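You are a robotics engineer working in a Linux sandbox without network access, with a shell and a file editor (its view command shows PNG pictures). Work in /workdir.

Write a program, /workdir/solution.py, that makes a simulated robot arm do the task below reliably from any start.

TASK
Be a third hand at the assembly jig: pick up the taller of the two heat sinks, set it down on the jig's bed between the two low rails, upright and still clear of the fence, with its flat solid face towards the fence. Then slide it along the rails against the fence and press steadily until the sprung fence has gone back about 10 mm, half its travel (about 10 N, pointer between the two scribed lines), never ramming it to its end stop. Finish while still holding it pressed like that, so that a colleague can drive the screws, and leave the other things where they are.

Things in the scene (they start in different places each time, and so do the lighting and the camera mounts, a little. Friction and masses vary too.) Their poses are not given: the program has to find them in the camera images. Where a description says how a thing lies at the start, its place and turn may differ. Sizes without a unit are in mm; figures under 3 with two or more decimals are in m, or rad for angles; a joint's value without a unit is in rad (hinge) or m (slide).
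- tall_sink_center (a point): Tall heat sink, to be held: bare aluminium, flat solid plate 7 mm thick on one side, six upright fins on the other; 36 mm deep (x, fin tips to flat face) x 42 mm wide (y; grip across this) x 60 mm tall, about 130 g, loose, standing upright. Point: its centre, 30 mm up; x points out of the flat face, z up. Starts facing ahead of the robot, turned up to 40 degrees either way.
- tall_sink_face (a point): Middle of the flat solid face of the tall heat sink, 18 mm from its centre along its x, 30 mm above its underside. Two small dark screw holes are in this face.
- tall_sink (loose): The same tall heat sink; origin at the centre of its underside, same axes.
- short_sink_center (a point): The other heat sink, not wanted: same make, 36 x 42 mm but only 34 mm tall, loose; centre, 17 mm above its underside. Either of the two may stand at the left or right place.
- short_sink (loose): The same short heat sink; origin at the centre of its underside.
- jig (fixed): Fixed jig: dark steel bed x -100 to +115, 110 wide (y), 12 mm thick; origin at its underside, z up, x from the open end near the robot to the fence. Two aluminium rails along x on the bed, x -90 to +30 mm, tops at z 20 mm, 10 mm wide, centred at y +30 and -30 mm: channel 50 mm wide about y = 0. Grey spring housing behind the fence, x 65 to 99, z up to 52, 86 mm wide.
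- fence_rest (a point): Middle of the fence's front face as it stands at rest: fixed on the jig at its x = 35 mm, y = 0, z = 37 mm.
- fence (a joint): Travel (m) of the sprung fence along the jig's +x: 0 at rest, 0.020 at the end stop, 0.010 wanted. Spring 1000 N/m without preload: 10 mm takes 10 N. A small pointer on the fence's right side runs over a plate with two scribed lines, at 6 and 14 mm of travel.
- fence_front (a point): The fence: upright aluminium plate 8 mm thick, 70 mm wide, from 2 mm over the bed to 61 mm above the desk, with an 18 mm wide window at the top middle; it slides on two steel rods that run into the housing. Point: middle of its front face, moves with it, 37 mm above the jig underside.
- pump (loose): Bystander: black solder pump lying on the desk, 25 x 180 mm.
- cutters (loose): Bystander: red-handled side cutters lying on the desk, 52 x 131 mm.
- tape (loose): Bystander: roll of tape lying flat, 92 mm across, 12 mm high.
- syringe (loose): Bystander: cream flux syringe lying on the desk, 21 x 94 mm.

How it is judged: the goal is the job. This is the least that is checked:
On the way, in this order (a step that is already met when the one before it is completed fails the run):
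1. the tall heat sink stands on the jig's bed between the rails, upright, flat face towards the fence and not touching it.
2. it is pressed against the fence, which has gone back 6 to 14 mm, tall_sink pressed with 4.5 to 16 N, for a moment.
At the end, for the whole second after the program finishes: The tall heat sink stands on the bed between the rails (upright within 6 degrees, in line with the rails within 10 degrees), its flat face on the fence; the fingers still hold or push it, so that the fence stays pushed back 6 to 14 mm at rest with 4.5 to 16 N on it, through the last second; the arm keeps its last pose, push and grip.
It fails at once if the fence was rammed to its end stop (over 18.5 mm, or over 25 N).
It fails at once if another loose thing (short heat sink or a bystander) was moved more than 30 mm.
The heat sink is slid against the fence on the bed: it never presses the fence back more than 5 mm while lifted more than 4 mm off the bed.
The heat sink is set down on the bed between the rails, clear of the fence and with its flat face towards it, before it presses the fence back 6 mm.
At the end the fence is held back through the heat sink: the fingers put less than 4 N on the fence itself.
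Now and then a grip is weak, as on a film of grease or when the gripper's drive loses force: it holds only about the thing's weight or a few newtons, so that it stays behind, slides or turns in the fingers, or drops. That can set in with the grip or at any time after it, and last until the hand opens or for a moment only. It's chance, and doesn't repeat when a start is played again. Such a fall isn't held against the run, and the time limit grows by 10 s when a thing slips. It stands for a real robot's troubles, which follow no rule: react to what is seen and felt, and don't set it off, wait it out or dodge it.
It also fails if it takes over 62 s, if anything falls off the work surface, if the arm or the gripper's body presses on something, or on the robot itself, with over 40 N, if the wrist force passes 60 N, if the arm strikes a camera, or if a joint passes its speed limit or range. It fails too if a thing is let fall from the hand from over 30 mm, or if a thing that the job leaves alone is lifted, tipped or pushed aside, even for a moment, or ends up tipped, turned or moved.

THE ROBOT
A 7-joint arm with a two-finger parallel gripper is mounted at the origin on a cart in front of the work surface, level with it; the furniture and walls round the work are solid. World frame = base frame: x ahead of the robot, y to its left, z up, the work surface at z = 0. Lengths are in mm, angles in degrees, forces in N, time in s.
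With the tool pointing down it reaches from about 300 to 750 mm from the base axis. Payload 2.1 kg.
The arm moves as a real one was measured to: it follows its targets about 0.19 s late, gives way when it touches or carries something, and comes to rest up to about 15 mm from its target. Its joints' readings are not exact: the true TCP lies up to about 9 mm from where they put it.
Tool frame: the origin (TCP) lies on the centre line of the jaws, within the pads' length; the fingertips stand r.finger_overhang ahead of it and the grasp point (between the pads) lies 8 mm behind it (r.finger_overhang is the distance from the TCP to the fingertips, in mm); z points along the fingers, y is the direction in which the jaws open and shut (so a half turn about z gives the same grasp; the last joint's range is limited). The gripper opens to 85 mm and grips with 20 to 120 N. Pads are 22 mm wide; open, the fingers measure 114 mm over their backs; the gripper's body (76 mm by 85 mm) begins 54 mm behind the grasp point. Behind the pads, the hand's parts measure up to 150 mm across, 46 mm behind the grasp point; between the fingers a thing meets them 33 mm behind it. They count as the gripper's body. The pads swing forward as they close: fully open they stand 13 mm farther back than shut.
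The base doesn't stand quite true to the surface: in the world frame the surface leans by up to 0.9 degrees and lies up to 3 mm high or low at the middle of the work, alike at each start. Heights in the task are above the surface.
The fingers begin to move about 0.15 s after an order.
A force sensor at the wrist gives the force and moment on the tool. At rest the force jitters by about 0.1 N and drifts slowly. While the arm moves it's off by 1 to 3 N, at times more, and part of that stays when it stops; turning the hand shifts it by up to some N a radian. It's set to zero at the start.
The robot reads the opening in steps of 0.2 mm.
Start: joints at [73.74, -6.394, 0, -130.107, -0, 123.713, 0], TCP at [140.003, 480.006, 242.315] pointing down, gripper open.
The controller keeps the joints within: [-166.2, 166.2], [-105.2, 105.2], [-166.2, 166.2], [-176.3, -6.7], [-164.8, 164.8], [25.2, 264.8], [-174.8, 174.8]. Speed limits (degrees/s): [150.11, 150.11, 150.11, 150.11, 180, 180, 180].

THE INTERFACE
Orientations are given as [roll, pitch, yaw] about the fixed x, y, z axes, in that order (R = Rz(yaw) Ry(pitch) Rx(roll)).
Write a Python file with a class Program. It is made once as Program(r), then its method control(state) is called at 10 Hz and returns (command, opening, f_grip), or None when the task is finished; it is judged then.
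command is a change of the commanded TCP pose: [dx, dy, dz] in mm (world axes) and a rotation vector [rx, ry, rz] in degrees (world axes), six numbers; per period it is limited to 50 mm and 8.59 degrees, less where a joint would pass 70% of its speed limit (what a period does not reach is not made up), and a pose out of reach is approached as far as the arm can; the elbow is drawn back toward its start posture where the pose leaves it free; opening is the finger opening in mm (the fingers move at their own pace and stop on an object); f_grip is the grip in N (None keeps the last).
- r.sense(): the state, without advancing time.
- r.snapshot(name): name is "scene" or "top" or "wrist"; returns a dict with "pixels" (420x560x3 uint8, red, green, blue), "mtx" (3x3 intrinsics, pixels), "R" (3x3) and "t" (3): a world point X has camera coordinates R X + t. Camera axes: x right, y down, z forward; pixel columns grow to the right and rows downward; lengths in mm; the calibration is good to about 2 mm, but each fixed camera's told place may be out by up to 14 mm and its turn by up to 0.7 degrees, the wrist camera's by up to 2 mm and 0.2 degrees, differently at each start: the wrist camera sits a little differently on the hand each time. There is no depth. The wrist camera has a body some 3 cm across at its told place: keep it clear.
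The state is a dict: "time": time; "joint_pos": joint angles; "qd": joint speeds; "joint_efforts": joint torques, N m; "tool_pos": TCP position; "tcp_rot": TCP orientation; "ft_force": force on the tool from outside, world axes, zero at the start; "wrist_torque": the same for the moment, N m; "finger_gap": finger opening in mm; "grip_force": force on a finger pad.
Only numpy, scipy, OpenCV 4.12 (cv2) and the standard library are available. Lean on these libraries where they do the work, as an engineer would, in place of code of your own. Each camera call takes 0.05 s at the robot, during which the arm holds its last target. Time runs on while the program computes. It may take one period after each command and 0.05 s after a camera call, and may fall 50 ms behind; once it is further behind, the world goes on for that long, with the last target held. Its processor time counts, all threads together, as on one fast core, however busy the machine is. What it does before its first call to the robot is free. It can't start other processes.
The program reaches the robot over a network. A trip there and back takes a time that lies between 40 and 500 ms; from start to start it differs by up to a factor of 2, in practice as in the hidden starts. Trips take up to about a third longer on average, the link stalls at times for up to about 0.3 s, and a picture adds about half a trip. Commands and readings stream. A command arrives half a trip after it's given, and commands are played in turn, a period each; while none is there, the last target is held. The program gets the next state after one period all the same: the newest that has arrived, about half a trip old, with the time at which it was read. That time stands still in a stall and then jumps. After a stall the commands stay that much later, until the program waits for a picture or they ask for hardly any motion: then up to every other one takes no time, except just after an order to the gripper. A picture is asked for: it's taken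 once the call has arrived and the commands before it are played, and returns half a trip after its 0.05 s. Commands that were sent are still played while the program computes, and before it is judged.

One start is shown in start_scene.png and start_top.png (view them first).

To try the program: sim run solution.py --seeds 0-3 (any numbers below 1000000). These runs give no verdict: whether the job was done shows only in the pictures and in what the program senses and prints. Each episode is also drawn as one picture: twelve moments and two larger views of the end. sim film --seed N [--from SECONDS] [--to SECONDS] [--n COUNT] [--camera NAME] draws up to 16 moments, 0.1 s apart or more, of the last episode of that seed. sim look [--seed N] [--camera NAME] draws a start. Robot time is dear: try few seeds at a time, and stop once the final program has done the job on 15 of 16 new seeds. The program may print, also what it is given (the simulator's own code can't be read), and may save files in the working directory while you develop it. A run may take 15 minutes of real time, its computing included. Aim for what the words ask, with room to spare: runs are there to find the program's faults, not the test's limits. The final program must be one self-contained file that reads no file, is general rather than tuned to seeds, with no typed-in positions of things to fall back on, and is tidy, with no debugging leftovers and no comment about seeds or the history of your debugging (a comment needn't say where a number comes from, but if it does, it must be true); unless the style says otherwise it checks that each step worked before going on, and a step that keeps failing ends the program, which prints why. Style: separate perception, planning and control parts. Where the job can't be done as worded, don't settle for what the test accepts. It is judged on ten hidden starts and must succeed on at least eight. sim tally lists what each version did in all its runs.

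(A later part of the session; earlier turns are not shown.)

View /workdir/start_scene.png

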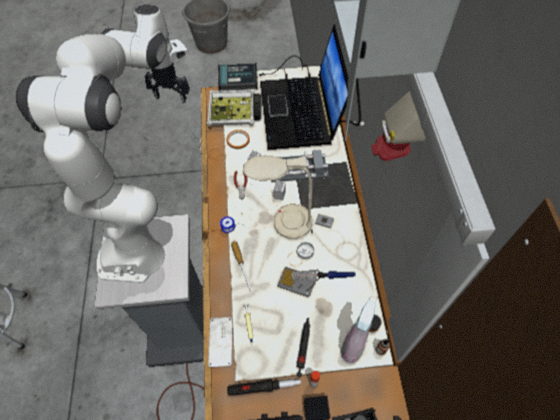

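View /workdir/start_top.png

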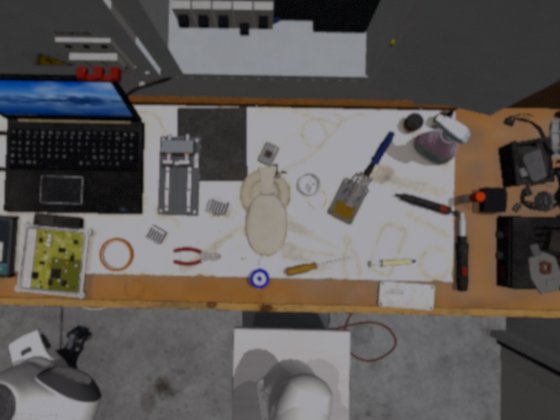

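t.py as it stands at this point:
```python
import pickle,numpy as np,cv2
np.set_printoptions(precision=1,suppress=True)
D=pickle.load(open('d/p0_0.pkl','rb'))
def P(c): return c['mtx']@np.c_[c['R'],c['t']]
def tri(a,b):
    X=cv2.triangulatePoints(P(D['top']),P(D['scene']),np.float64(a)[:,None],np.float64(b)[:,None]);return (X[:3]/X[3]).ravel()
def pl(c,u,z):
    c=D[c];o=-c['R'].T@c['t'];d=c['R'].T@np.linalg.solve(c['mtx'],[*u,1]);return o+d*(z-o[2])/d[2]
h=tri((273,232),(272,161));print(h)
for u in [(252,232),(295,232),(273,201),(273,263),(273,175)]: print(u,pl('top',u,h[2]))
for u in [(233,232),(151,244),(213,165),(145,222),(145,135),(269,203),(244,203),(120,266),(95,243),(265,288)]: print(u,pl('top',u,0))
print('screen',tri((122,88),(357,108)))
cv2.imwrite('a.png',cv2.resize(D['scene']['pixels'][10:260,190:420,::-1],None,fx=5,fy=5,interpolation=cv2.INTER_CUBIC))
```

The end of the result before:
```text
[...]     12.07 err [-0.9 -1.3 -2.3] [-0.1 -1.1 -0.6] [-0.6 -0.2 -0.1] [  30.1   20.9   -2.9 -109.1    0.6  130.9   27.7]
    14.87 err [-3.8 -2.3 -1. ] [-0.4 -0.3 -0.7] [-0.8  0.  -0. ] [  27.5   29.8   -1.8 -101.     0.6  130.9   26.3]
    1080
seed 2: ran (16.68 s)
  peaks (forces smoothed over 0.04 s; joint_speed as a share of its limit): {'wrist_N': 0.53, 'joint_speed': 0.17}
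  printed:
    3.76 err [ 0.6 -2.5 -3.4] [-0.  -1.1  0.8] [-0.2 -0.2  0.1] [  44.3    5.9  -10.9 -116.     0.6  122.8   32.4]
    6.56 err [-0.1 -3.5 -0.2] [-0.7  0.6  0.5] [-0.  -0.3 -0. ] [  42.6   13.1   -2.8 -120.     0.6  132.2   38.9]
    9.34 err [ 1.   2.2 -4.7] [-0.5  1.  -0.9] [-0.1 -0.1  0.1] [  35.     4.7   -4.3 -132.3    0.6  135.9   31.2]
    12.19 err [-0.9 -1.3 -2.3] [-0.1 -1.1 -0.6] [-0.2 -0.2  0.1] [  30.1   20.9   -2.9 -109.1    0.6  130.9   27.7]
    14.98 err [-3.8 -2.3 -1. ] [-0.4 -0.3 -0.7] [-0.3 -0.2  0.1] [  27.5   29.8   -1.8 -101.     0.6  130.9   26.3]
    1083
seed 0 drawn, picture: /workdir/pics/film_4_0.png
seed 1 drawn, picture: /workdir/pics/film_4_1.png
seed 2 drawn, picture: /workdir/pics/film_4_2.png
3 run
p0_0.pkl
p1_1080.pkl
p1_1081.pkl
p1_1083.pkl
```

```bash
cd /workdir; cat > t.py <<'E'
import pickle,numpy as np,cv2,glob
from scipy.spatial.transform import Rotation as Ro
np.set_printoptions(precision=2,suppress=True,linewidth=200)
rows=[]
for f in ['1081','1080','1083']:
    log,sn=pickle.load(open(f'd/p1_{f}.pkl','rb'))
    rows.append(np.vstack([s['pixels'][...,::-1] for s in sn[1:]]))
    for s in sn[1:]:
        R=Ro.from_euler('xyz',s['st']['tcp_rot'],degrees=True).as_matrix()
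        print(s['st']['time'],s['st2']['time'],R.T@(-s['R'].T@s['t']-s['st']['tool_pos']),Ro.from_matrix(s['R']@R).as_euler('xyz',degrees=True),s['mtx'][0],s['mtx'][1])
cv2.imwrite('a.png',np.hstack(rows))
for st,p,r in log[30:95]: print(round(st['time'],3),p,st['tool_pos']-p,st['ft_force'])
E
python3 t.py
```

View /workdir/a.png

View /workdir/pics/film_4_0.png

```text
3.6583 3.8917 [ -76.94   -7.27 -131.56] [ -0.02 -17.5   89.87] [317.71   0.   280.8 ] [  0.   317.71 208.92]
6.375 6.6167 [ -77.15   -7.44 -131.56] [  0.01 -17.52  89.88] [317.71   0.   280.8 ] [  0.   317.71 208.92]
9.1083 9.3417 [ -76.91   -7.15 -131.57] [  0.01 -17.52  89.87] [317.71   0.   280.8 ] [  0.   317.71 208.92]
11.8333 12.0917 [ -76.96   -7.23 -131.57] [ -0.01 -17.51  89.88] [317.71   0.   280.8 ] [  0.   317.71 208.92]
14.5917 14.8167 [ -76.96   -7.23 -131.57] [ -0.   -17.52  89.88] [317.71   0.   280.8 ] [  0.   317.71 208.92]
3.6917 3.9917 [ -76.92   -7.28 -131.57] [ -0.03 -17.49  89.86] [317.71   0.   280.8 ] [  0.   317.71 208.92]
6.4667 6.775 [ -77.23   -7.55 -131.57] [  0.01 -17.52  89.89] [317.71   0.   280.8 ] [  0.   317.71 208.92]
9.2917 9.5833 [ -76.88   -7.11 -131.57] [  0.01 -17.52  89.87] [317.71   0.   280.8 ] [  0.   317.71 208.92]
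12.0667 12.3833 [ -76.96   -7.23 -131.57] [ -0.02 -17.5   89.88] [317.71   0.   280.8 ] [  0.   317.71 208.92]
14.8667 15.1667 [ -76.96   -7.22 -131.57] [ -0.01 -17.51  89.88] [317.71   0.   280.8 ] [  0.   317.71 208.92]
3.7583 4.0667 [ -76.92   -7.28 -131.57] [ -0.03 -17.49  89.86] [317.71   0.   280.8 ] [  0.   317.71 208.92]
6.5583 6.875 [ -77.2    -7.51 -131.57] [  0.01 -17.52  89.88] [317.71   0.   280.8 ] [  0.   317.71 208.92]
9.3417 9.6167 [ -76.82   -7.02 -131.57] [  0.01 -17.52  89.87] [317.71   0.   280.8 ] [  0.   317.71 208.92]
12.1917 12.4833 [ -76.96   -7.23 -131.58] [ -0.02 -17.5   89.88] [317.71   0.   280.8 ] [  0.   317.71 208.92]
14.9833 15.3083 [ -76.96   -7.23 -131.58] [ -0.01 -17.51  89.88] [317.71   0.   280.8 ] [  0.   317.71 208.92]
3.258 [480. 320. 242.] [ 1.3  -3.81 -3.38] [-0.23 -0.38 -0.24]
3.358 [480. 320. 242.] [ 0.92 -3.1  -3.28] [-0.19 -0.33  0.23]
3.458 [480. 320. 242.] [ 0.68 -2.65 -3.26] [-0.15 -0.18  0.06]
3.533 [480. 320. 242.] [ 0.62 -2.51 -3.28] [ 0.07 -0.21  0.06]
3.65 [480. 320. 242.] [ 0.61 -2.47 -3.34] [-0.14 -0.39  0.01]
3.758 [480. 320. 242.] [ 0.63 -2.45 -3.38] [-0.23 -0.22  0.1 ]
4.142 [479.56 320.55 240.99] [ 0.96 -2.7  -2.46] [-0.23 -0.31  0.14]
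4.25 [478.27 322.16 238.02] [ 2.28 -4.34  0.52] [-0.17 -0.3   0.05]
4.367 [476.18 324.77 233.21] [ 4.3  -6.86  5.3 ] [-0.24 -0.34  0.16]
4.442 [473.38 328.27 226.78] [  6.88 -10.05  11.66] [-0.02 -0.35  0.18]
4.55 [470.  332.5 219. ] [  9.4  -13.24  18.55] [-0.13 -0.21  0.23]
4.633 [466.18 337.27 210.21] [ 11.87 -16.55  25.49] [-0.21 -0.5   0.87]
4.758 [462.09 342.39 200.81] [ 12.56 -18.29  29.81] [ 0.43 -0.19  0.64]
4.833 [457.91 347.61 191.19] [ 13.83 -21.06  35.01] [0.43 0.32 0.27]
4.967 [453.82 352.73 181.79] [ 13.39 -20.73  34.8 ] [-1.02 -0.71  0.16]
5.058 [450.  357.5 173. ] [ 13.98 -21.25  35.48] [-0.43 -0.51 -0.27]
5.15 [446.62 361.73 165.22] [ 13.83 -21.07  34.36] [-0.77 -0.93 -0.34]
5.258 [443.82 365.23 158.79] [ 12.31 -19.33  29.99] [0.36 0.09 0.64]
5.342 [441.73 367.84 153.98] [ 11.19 -18.06  26.78] [-0.29  0.03 -0.43]
5.458 [440.44 369.45 151.01] [  8.38 -14.7   19.5 ] [-0.69 -0.52 -0.32]
5.558 [440. 370. 150.] [  5.83 -11.58  13.02] [-1.23  0.52  0.1 ]
5.625 [440. 370. 150.] [ 4.15 -9.49  8.85] [-0.41  0.1   0.08]
5.742 [440. 370. 150.] [ 1.88 -6.62  3.35] [ 0.15 -0.45  0.01]
5.858 [440. 370. 150.] [ 0.67 -4.96  0.38] [-0.52 -0.69 -0.1 ]
5.942 [440. 370. 150.] [ 0.44 -4.49 -0.25] [-0.43 -0.18 -0.11]
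6.067 [440. 370. 150.] [ 0.48 -4.34 -0.24] [-0.3  -0.18  0.3 ]
6.158 [440. 370. 150.] [ 0.5  -4.27 -0.22] [-0.2  -0.12  0.15]
6.258 [440. 370. 150.] [ 0.42 -4.14 -0.22] [-0.08 -0.43  0.16]
6.358 [440. 370. 150.] [ 0.27 -3.95 -0.22] [-0.25 -0.16 -0.02]
6.458 [440. 370. 150.] [ 0.09 -3.74 -0.22] [-0.17 -0.19  0.17]
6.558 [440. 370. 150.] [-0.08 -3.54 -0.23] [-0.03 -0.33 -0.05]
6.933 [440.  368.8 150. ] [-0.56 -1.76 -0.23] [-0.12 -0.28  0.16]
7.067 [440.   365.25 150.  ] [-0.59  1.83 -0.23] [-0.11 -0.32  0.09]
7.158 [440.  359.5 150. ] [-0.59  7.58 -0.23] [-0.27 -0.29  0.06]
7.267 [440.  351.8 150. ] [-0.59 15.22 -0.26] [-0.2  -0.24  0.34]
7.333 [440.  342.5 150. ] [-0.47 24.07 -0.51] [-0.43  0.16  0.08]
7.475 [440. 332. 150.] [ 0.46 31.06 -2.48] [-0.13 -0.3   0.37]
7.575 [440.   320.75 150.  ] [ 1.53 37.31 -4.75] [ 0.35 -0.01  0.54]
7.667 [440.   309.25 150.  ] [ 2.33 42.3  -6.45] [0.39 0.24 0.1 ]
7.742 [440. 298. 150.] [ 2.82 46.99 -7.2 ] [-0.22 -0.04 -0.68]
7.85 [440.  287.5 150. ] [ 3.37 46.44 -7.31] [-1.2  -1.09 -0.28]
7.967 [440.  278.2 150. ] [ 3.83 42.37 -6.74] [-0.53 -0.68  0.32]
8.067 [440.  270.5 150. ] [ 3.97 38.4  -6.13] [-0.8   0.14  0.98]
8.15 [440.   264.75 150.  ] [ 3.85 35.02 -5.72] [ 0.01 -1.    0.58]
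8.267 [440.  261.2 150. ] [ 3.43 26.83 -5.38] [-0.49 -0.13 -0.32]
8.358 [440. 260. 150.] [ 3.   19.93 -5.25] [-0.59 -0.35  0.01]
8.467 [440. 260. 150.] [ 2.46 12.11 -5.12] [ 0.72 -1.17  0.08]
8.567 [440. 260. 150.] [ 1.89  7.03 -4.96] [ 0.12 -0.67 -0.37]
8.667 [440. 260. 150.] [ 1.36  4.13 -4.77] [ 0.04 -0.24 -0.02]
8.758 [440. 260. 150.] [ 0.95  3.07 -4.63] [-0.01 -0.2  -0.13]
8.85 [440. 260. 150.] [ 0.7   2.87 -4.58] [-0.22 -0.12  0.06]
8.967 [440. 260. 150.] [ 0.65  2.83 -4.64] [-0.11 -0.14 -0.09]
9.067 [440. 260. 150.] [ 0.66  2.79 -4.67] [-0.06 -0.24 -0.01]
9.158 [440. 260. 150.] [ 0.75  2.65 -4.67] [-0.02 -0.29 -0.17]
9.25 [440. 260. 150.] [ 0.88  2.42 -4.67] [-0.04 -0.07 -0.09]
9.342 [440. 260. 150.] [ 1.04  2.16 -4.67] [-0.07 -0.07  0.15]
9.792 [441.31 260.33 150.  ] [-0.21  1.71 -4.69] [-0.15 -0.15  0.15]
9.875 [445.19 261.3  150.  ] [-4.08  0.74 -4.69] [-0.21 -0.24  0.03]
9.992 [451.46 262.86 150.  ] [-10.33  -0.82  -4.68] [-0.25 -0.04  0.14]
10.092 [459.85 264.96 150.  ] [-18.52  -2.98  -4.64] [-0.12 -0.2   0.19]
10.175 [470.  267.5 150. ] [-28.16  -5.78  -4.55] [-0.3  -0.06  0.01]
10.275 [481.46 270.36 150.  ] [-38.01  -9.14  -3.7 ] [-0.52 -0.58 -0.46]
10.383 [493.73 273.43 150.  ] [-45.19 -11.8   -1.03] [-1.16 -0.21  0.18]
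10.475 [506.27 276.57 150.  ] [-50.38 -13.55   1.21] [-1.03 -0.4  -0.  ]
10.583 [518.54 279.64 150.  ] [-51.53 -14.15   2.51] [-0.14 -0.29  0.09]
```

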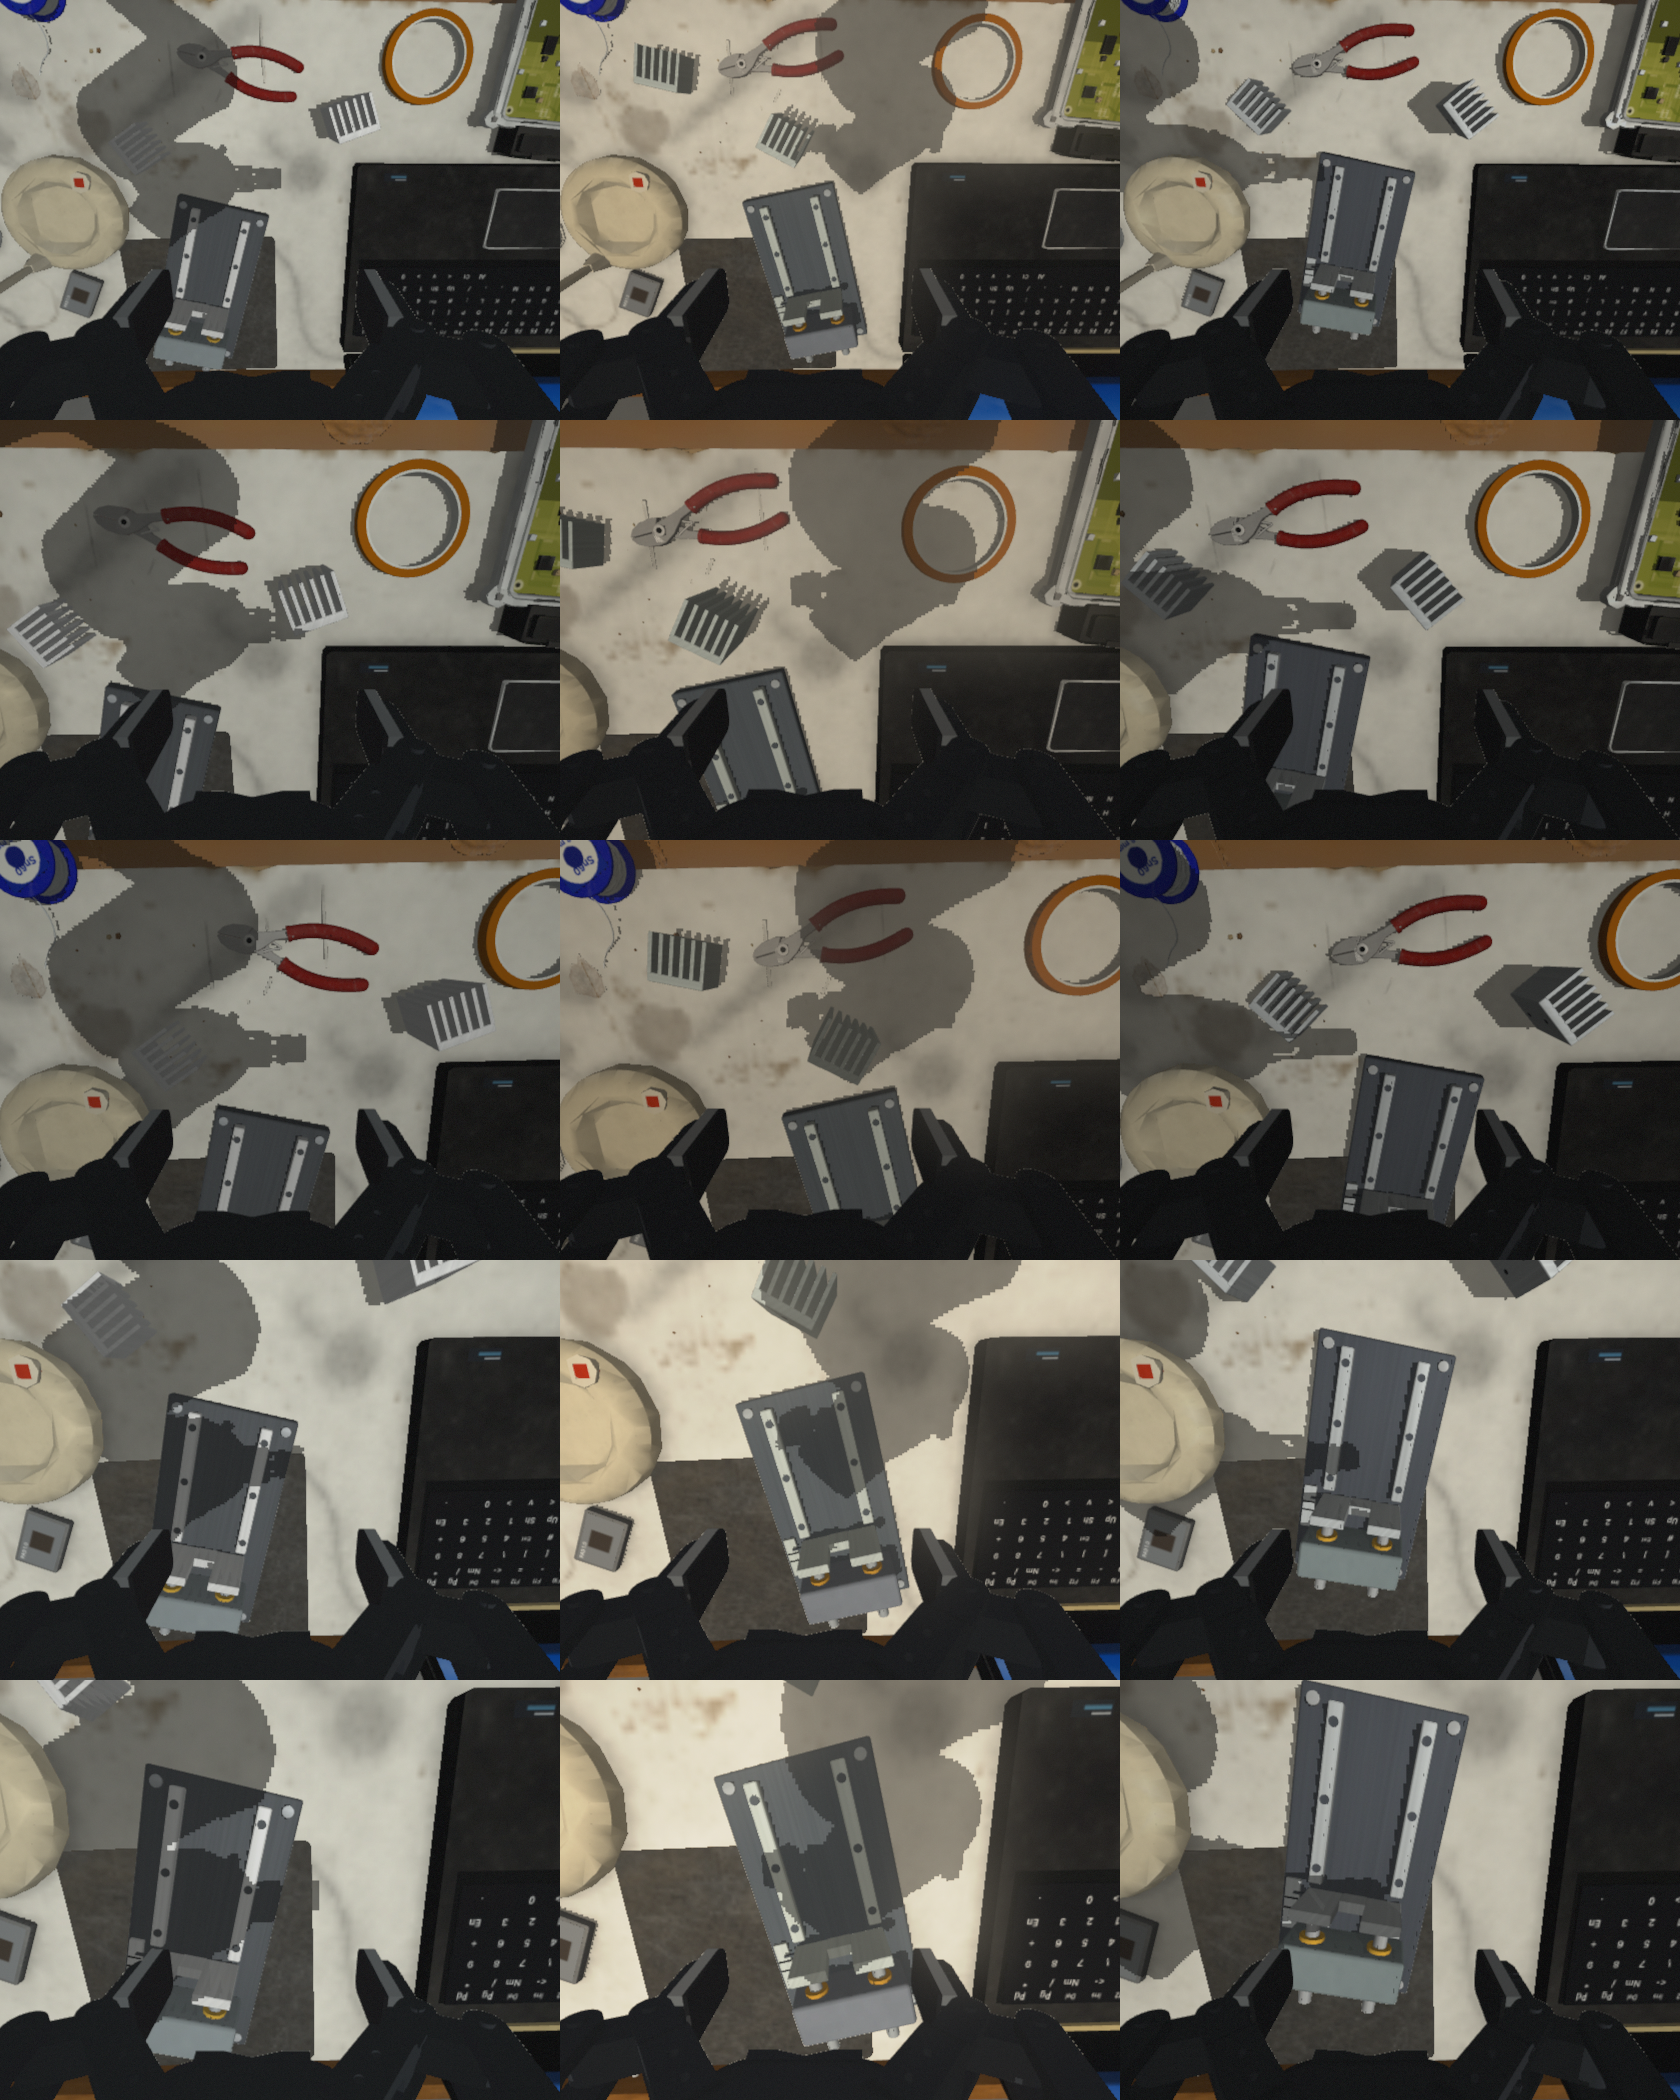

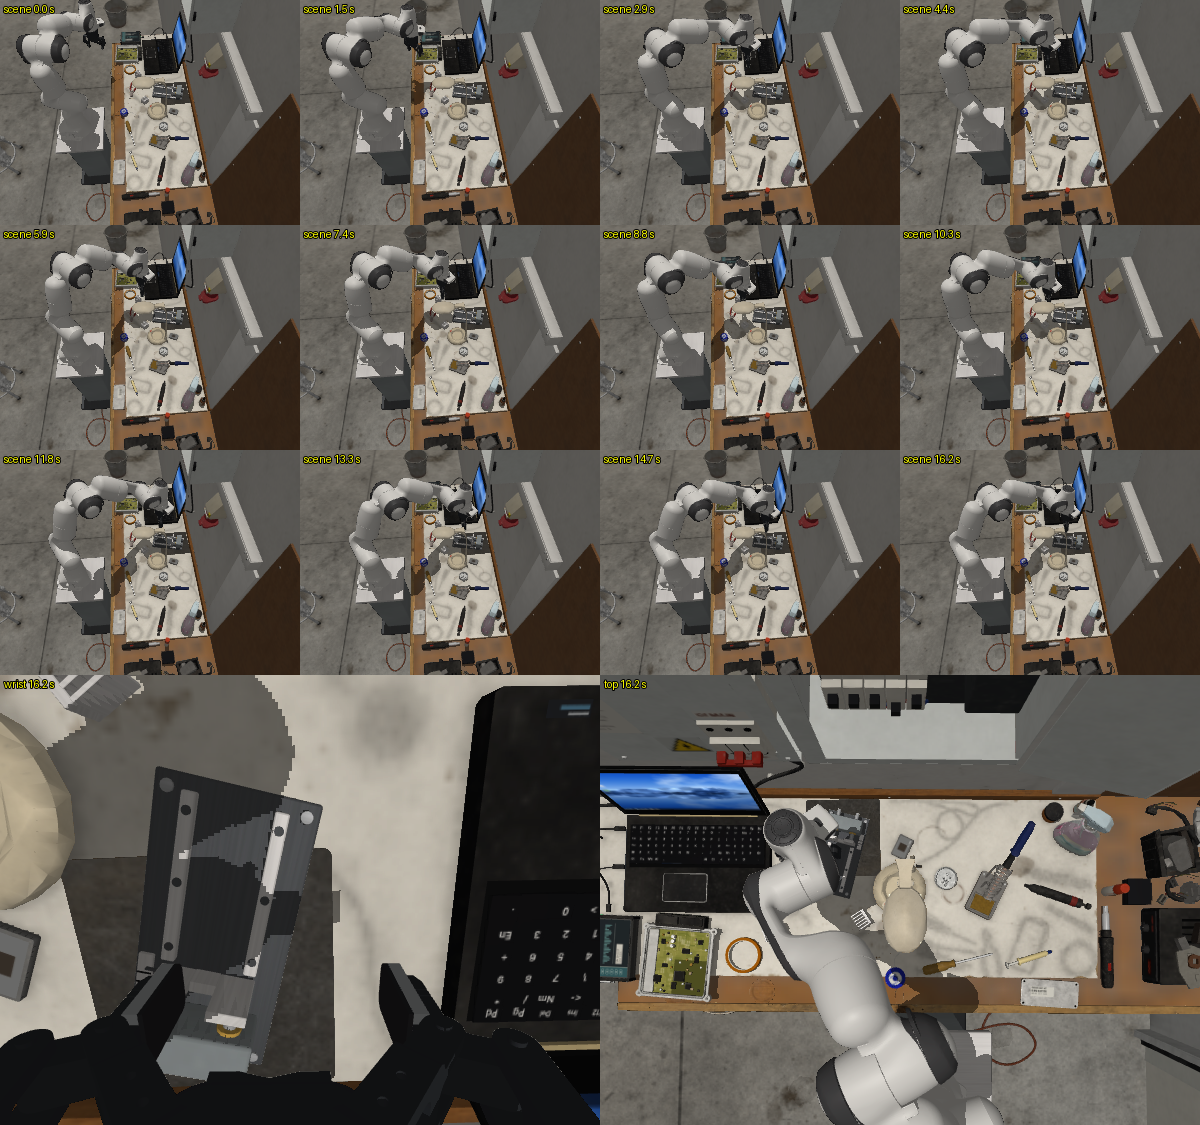

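```bash
cd /workdir; cat > t.py <<'E'
import pickle,numpy as np,cv2,glob
L={f:pickle.load(open(f'd/p1_{f}.pkl','rb'))[1] for f in ['1081','1080','1083']}
def crop(f,k,u,v):
    im=L[f][k]['pixels'][max(v-55,0):max(v-55,0)+110,max(u-55,0):max(u-55,0)+110,::-1].astype(np.float32)
    lo,hi=np.percentile(im,[1,70]);im=np.clip((im-lo)/(hi-lo)*180+20,0,255).astype(np.uint8)
    return cv2.resize(im,None,fx=4,fy=4,interpolation=cv2.INTER_NEAREST)
a=[crop('1081',1,140,145),crop('1081',3,170,218),crop('1081',4,110,55),crop('1081',2,305,178)]
b=[crop('1080',1,228,135),crop('1080',3,283,205),crop('1080',2,158,200),crop('1080',3,125,120)]
c=[crop('1083',2,55,165),crop('1083',2,305,170),crop('1083',3,168,163),crop('1083',3,445,165)]
cv2.imwrite('a.png',np.vstack([np.hstack(x) for x in (a,b,c)]))
cv2.imwrite('b.png',cv2.resize(L['1083'][5]['pixels'][:360,130:380,::-1],None,fx=4,fy=4,interpolation=cv2.INTER_CUBIC))
print(L['1081'][3]['pixels'][215:220,150:185,1])
E
python3 t.py
```

View /workdir/a.png

View /workdir/b.png

```text
[[76 71 68 69 70 70 71 72 71 71 74 78 82 83 81 81 78 77 78 79 78 78 78 76
  75 73 74 78 80 82 82 80 81 80 78]
 [70 69 70 69 70 70 71 72 74 77 80 81 82 80 83 77 74 71 78 71 60 64 76 75
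  74 75 77 81 81 81 81 82 78 78 77]
 [69 69 71 69 69 69 72 74 76 82 81 81 82 78 77 72 71 70 73 72 57 61 72 73
  74 78 81 81 82 81 80 79 76 77 79]
 [71 71 70 70 71 69 76 78 78 79 80 81 79 75 71 71 70 71 71 74 71 72 74 76
  77 80 79 78 81 79 76 79 79 78 77]
 [70 74 70 71 74 76 81 82 79 79 79 75 73 72 72 74 72 71 72 72 74 75 75 81
  80 80 79 80 79 77 78 79 78 76 75]]
```

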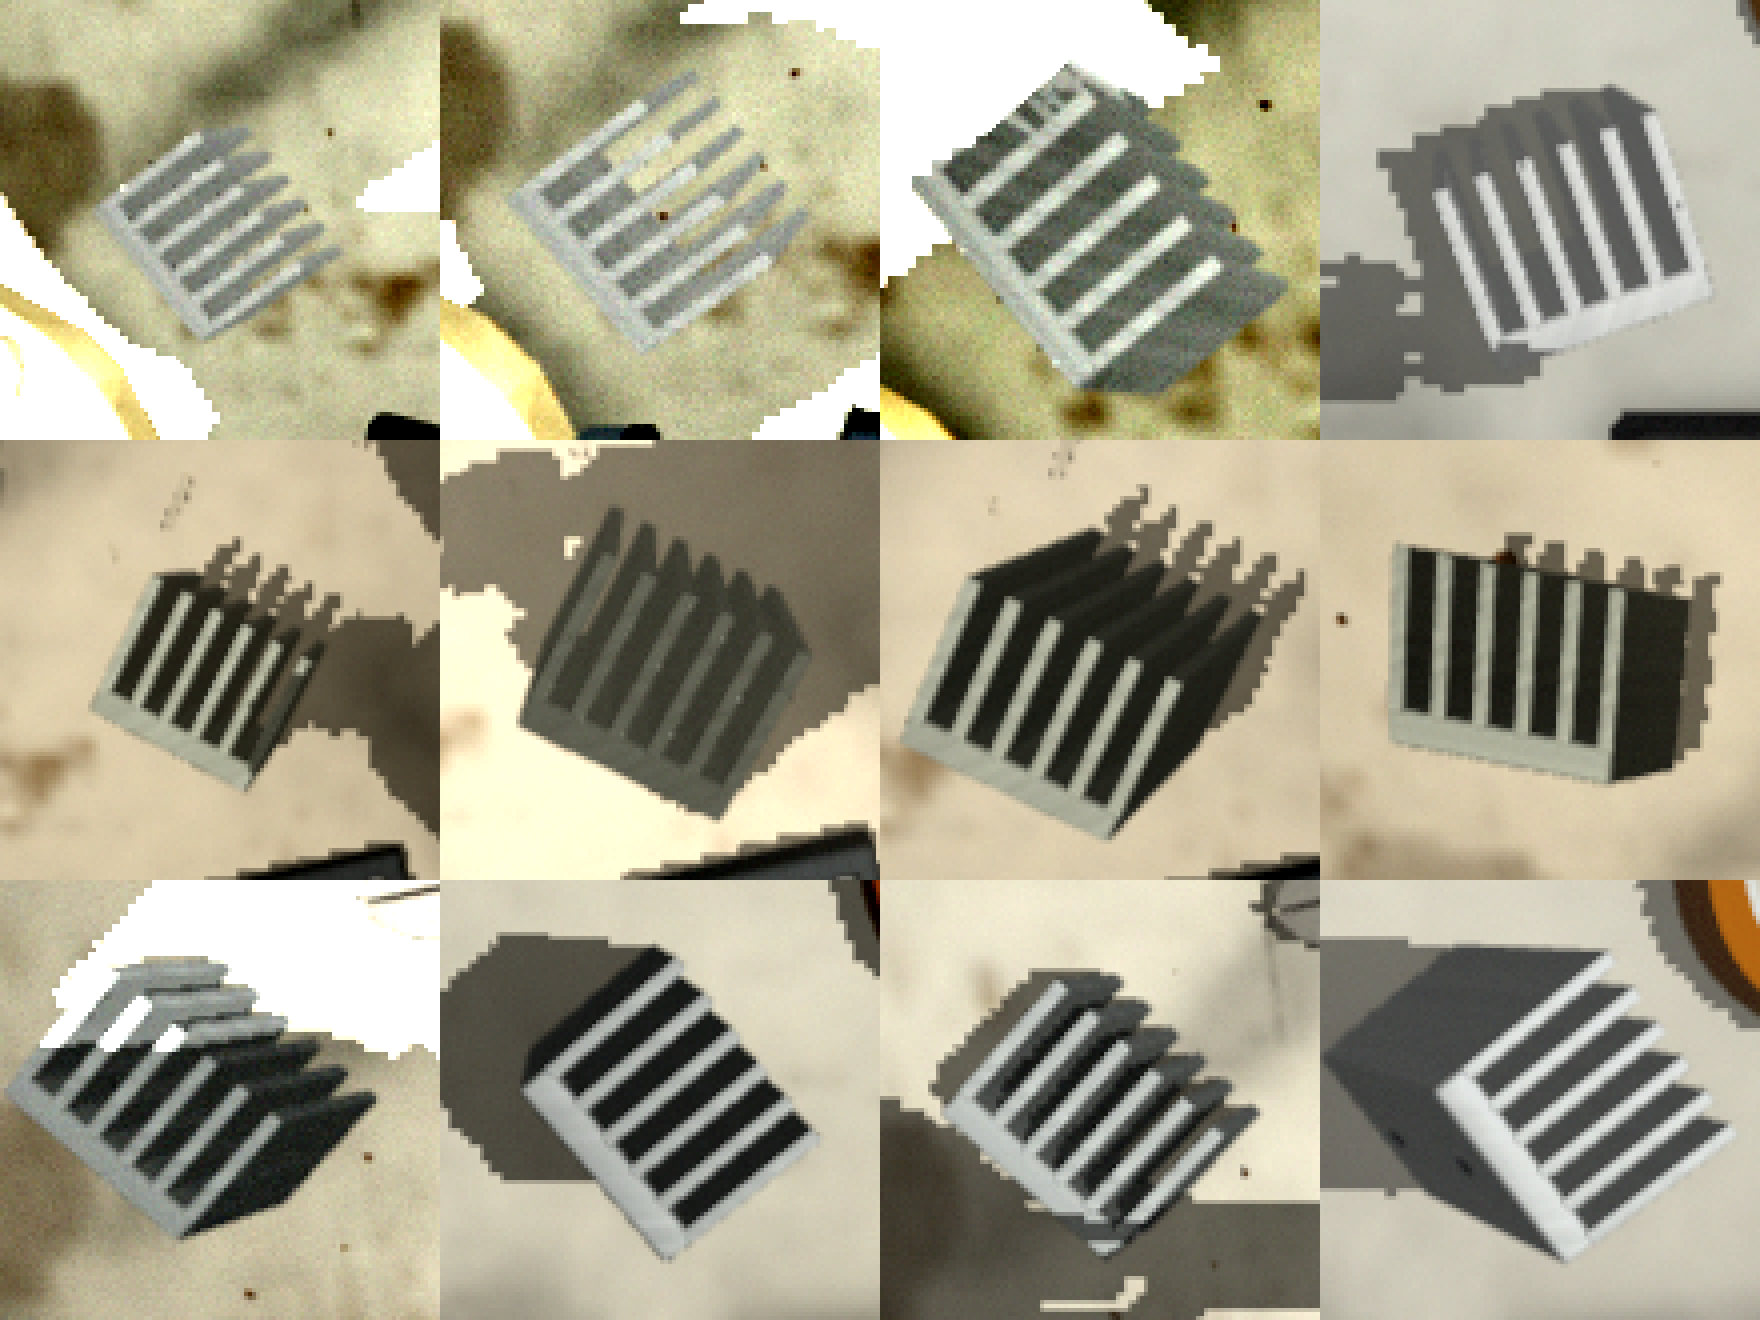

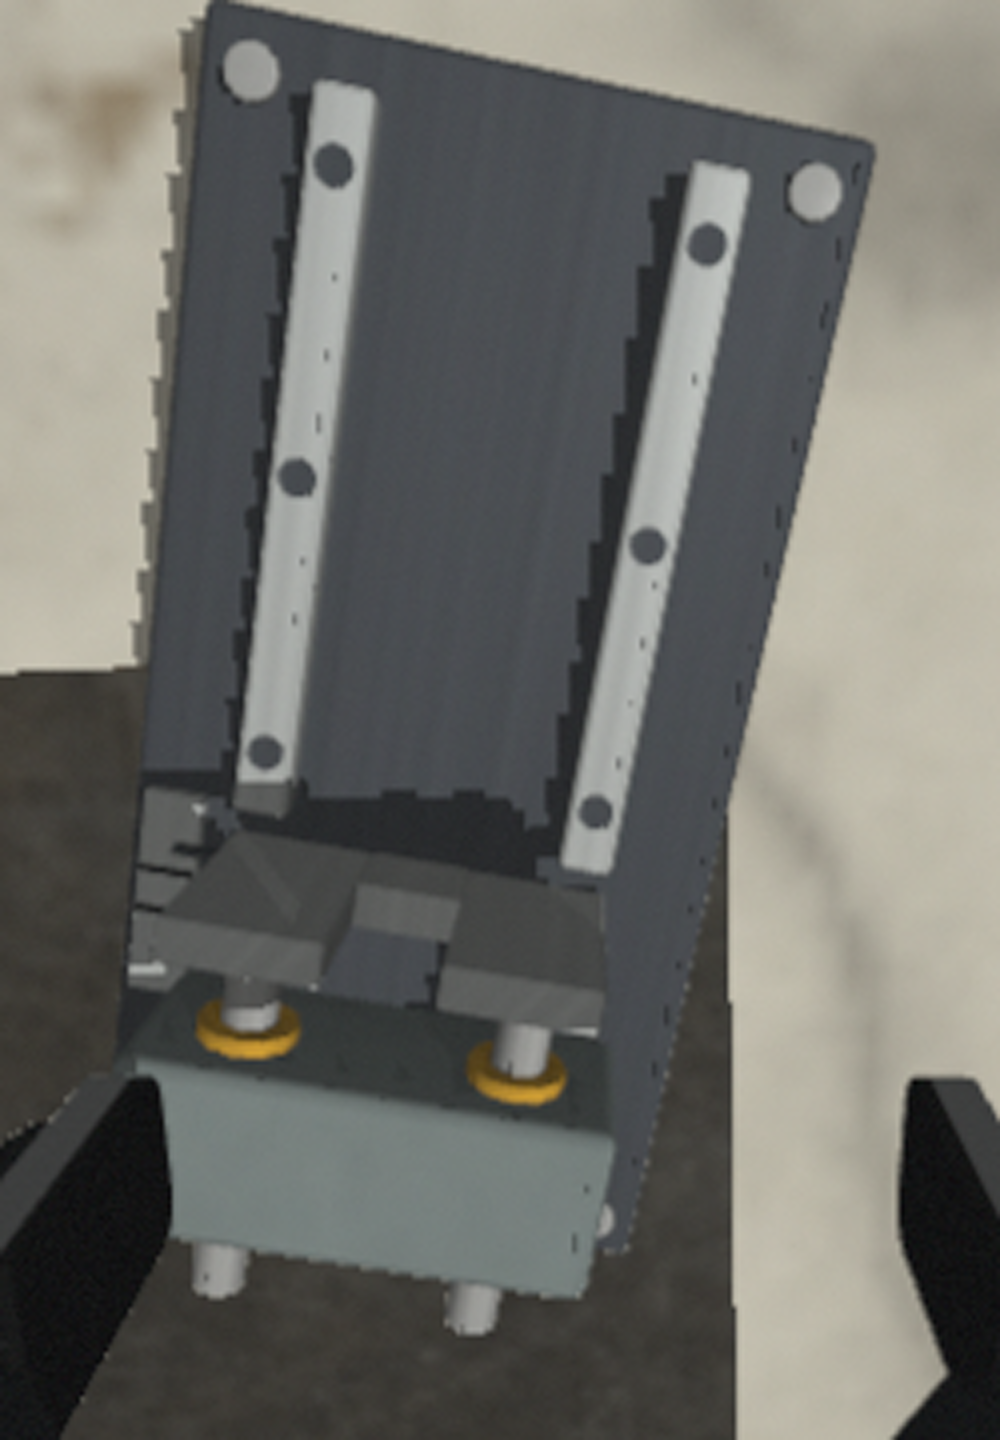

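```bash
cd /workdir; rm pics/look*; for s in $(seq 4 33); do sim look --seed $s --camera top; done > looks.txt; python3 -c "
import cv2,numpy as np
F=[l.split()[1] for l in open('looks.txt')]
I=[cv2.resize(cv2.imread(f)[100:300,100:310],None,fx=1.6,fy=1.6,interpolation=cv2.INTER_CUBIC) for f in F]
cv2.imwrite('a.png',np.vstack([np.hstack(I[6*k:6*k+6]) for k in range(5)]))
"
cat > t.py <<'E'
import pickle,numpy as np,cv2,glob
s=pickle.load(open('d/p1_1083.pkl','rb'))[1][5]
def pl(c,u,z):
    o=-c['R'].T@c['t'];d=c['R'].T@np.linalg.solve(c['mtx'],[*u,1]);return o+d*(z-o[2])/d[2]
f=lambda u,z:pl(s,(130+(u[0]+.5)/4-.5,(u[1]+.5)/4-.5),z)
for z in (16,18,20,22):
    a,b,c,d=[f(u,z) for u in [(345,85),(722,168),(265,810),(586,872)]]
    print(z,np.linalg.norm(a-b),np.linalg.norm(c-d),np.linalg.norm(a-c),np.linalg.norm(b-d))
z=20
a,b,c,d=[f(u,z) for u in [(345,85),(722,168),(265,810),(586,872)]]
ex=(c+d-a-b);ex/=np.linalg.norm(ex);ey=np.cross([0,0,1],ex);o=(a+b+c+d)/4+30*ex
for u,z in [((333,165),20.3),((297,478),20.3),((265,751),20.3),((706,244),20.3),((647,545),20.3),((595,812),20.3),((251,70),14),((815,191),14),((876,146),12),((160,920),61),((603,995),61),((137,1060),52),((612,1138),52)]:
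    p=f(u,z)-o;print(u,round(p@ex,1),round(p@ey,1))
E
python3 t.py
```

View /workdir/a.png

```text
16 60.16134604906289 60.303891173285805 119.91235805371608 120.22362185283293
18 59.624412438204786 59.76568536236429 118.84215301967676 119.15063882251255
20 59.087478827346736 59.22747955144279 117.77194798563738 118.0776557921921
22 58.550545216488686 58.6892737405213 116.70174295159808 117.00467276187172
(333, 165) -78.0 -30.0
(297, 478) -30.2 -30.3
(265, 751) 17.5 -30.7
(706, 244) -77.6 29.3
(647, 545) -30.3 29.2
(595, 812) 17.7 29.1
(251, 70) -89.8 -45.6
(815, 191) -89.3 45.2
(876, 146) -97.8 53.5
(160, 920) 34.6 -34.3
(603, 995) 34.3 34.0
(137, 1060) 64.4 -38.8
(612, 1138) 64.1 41.0
```

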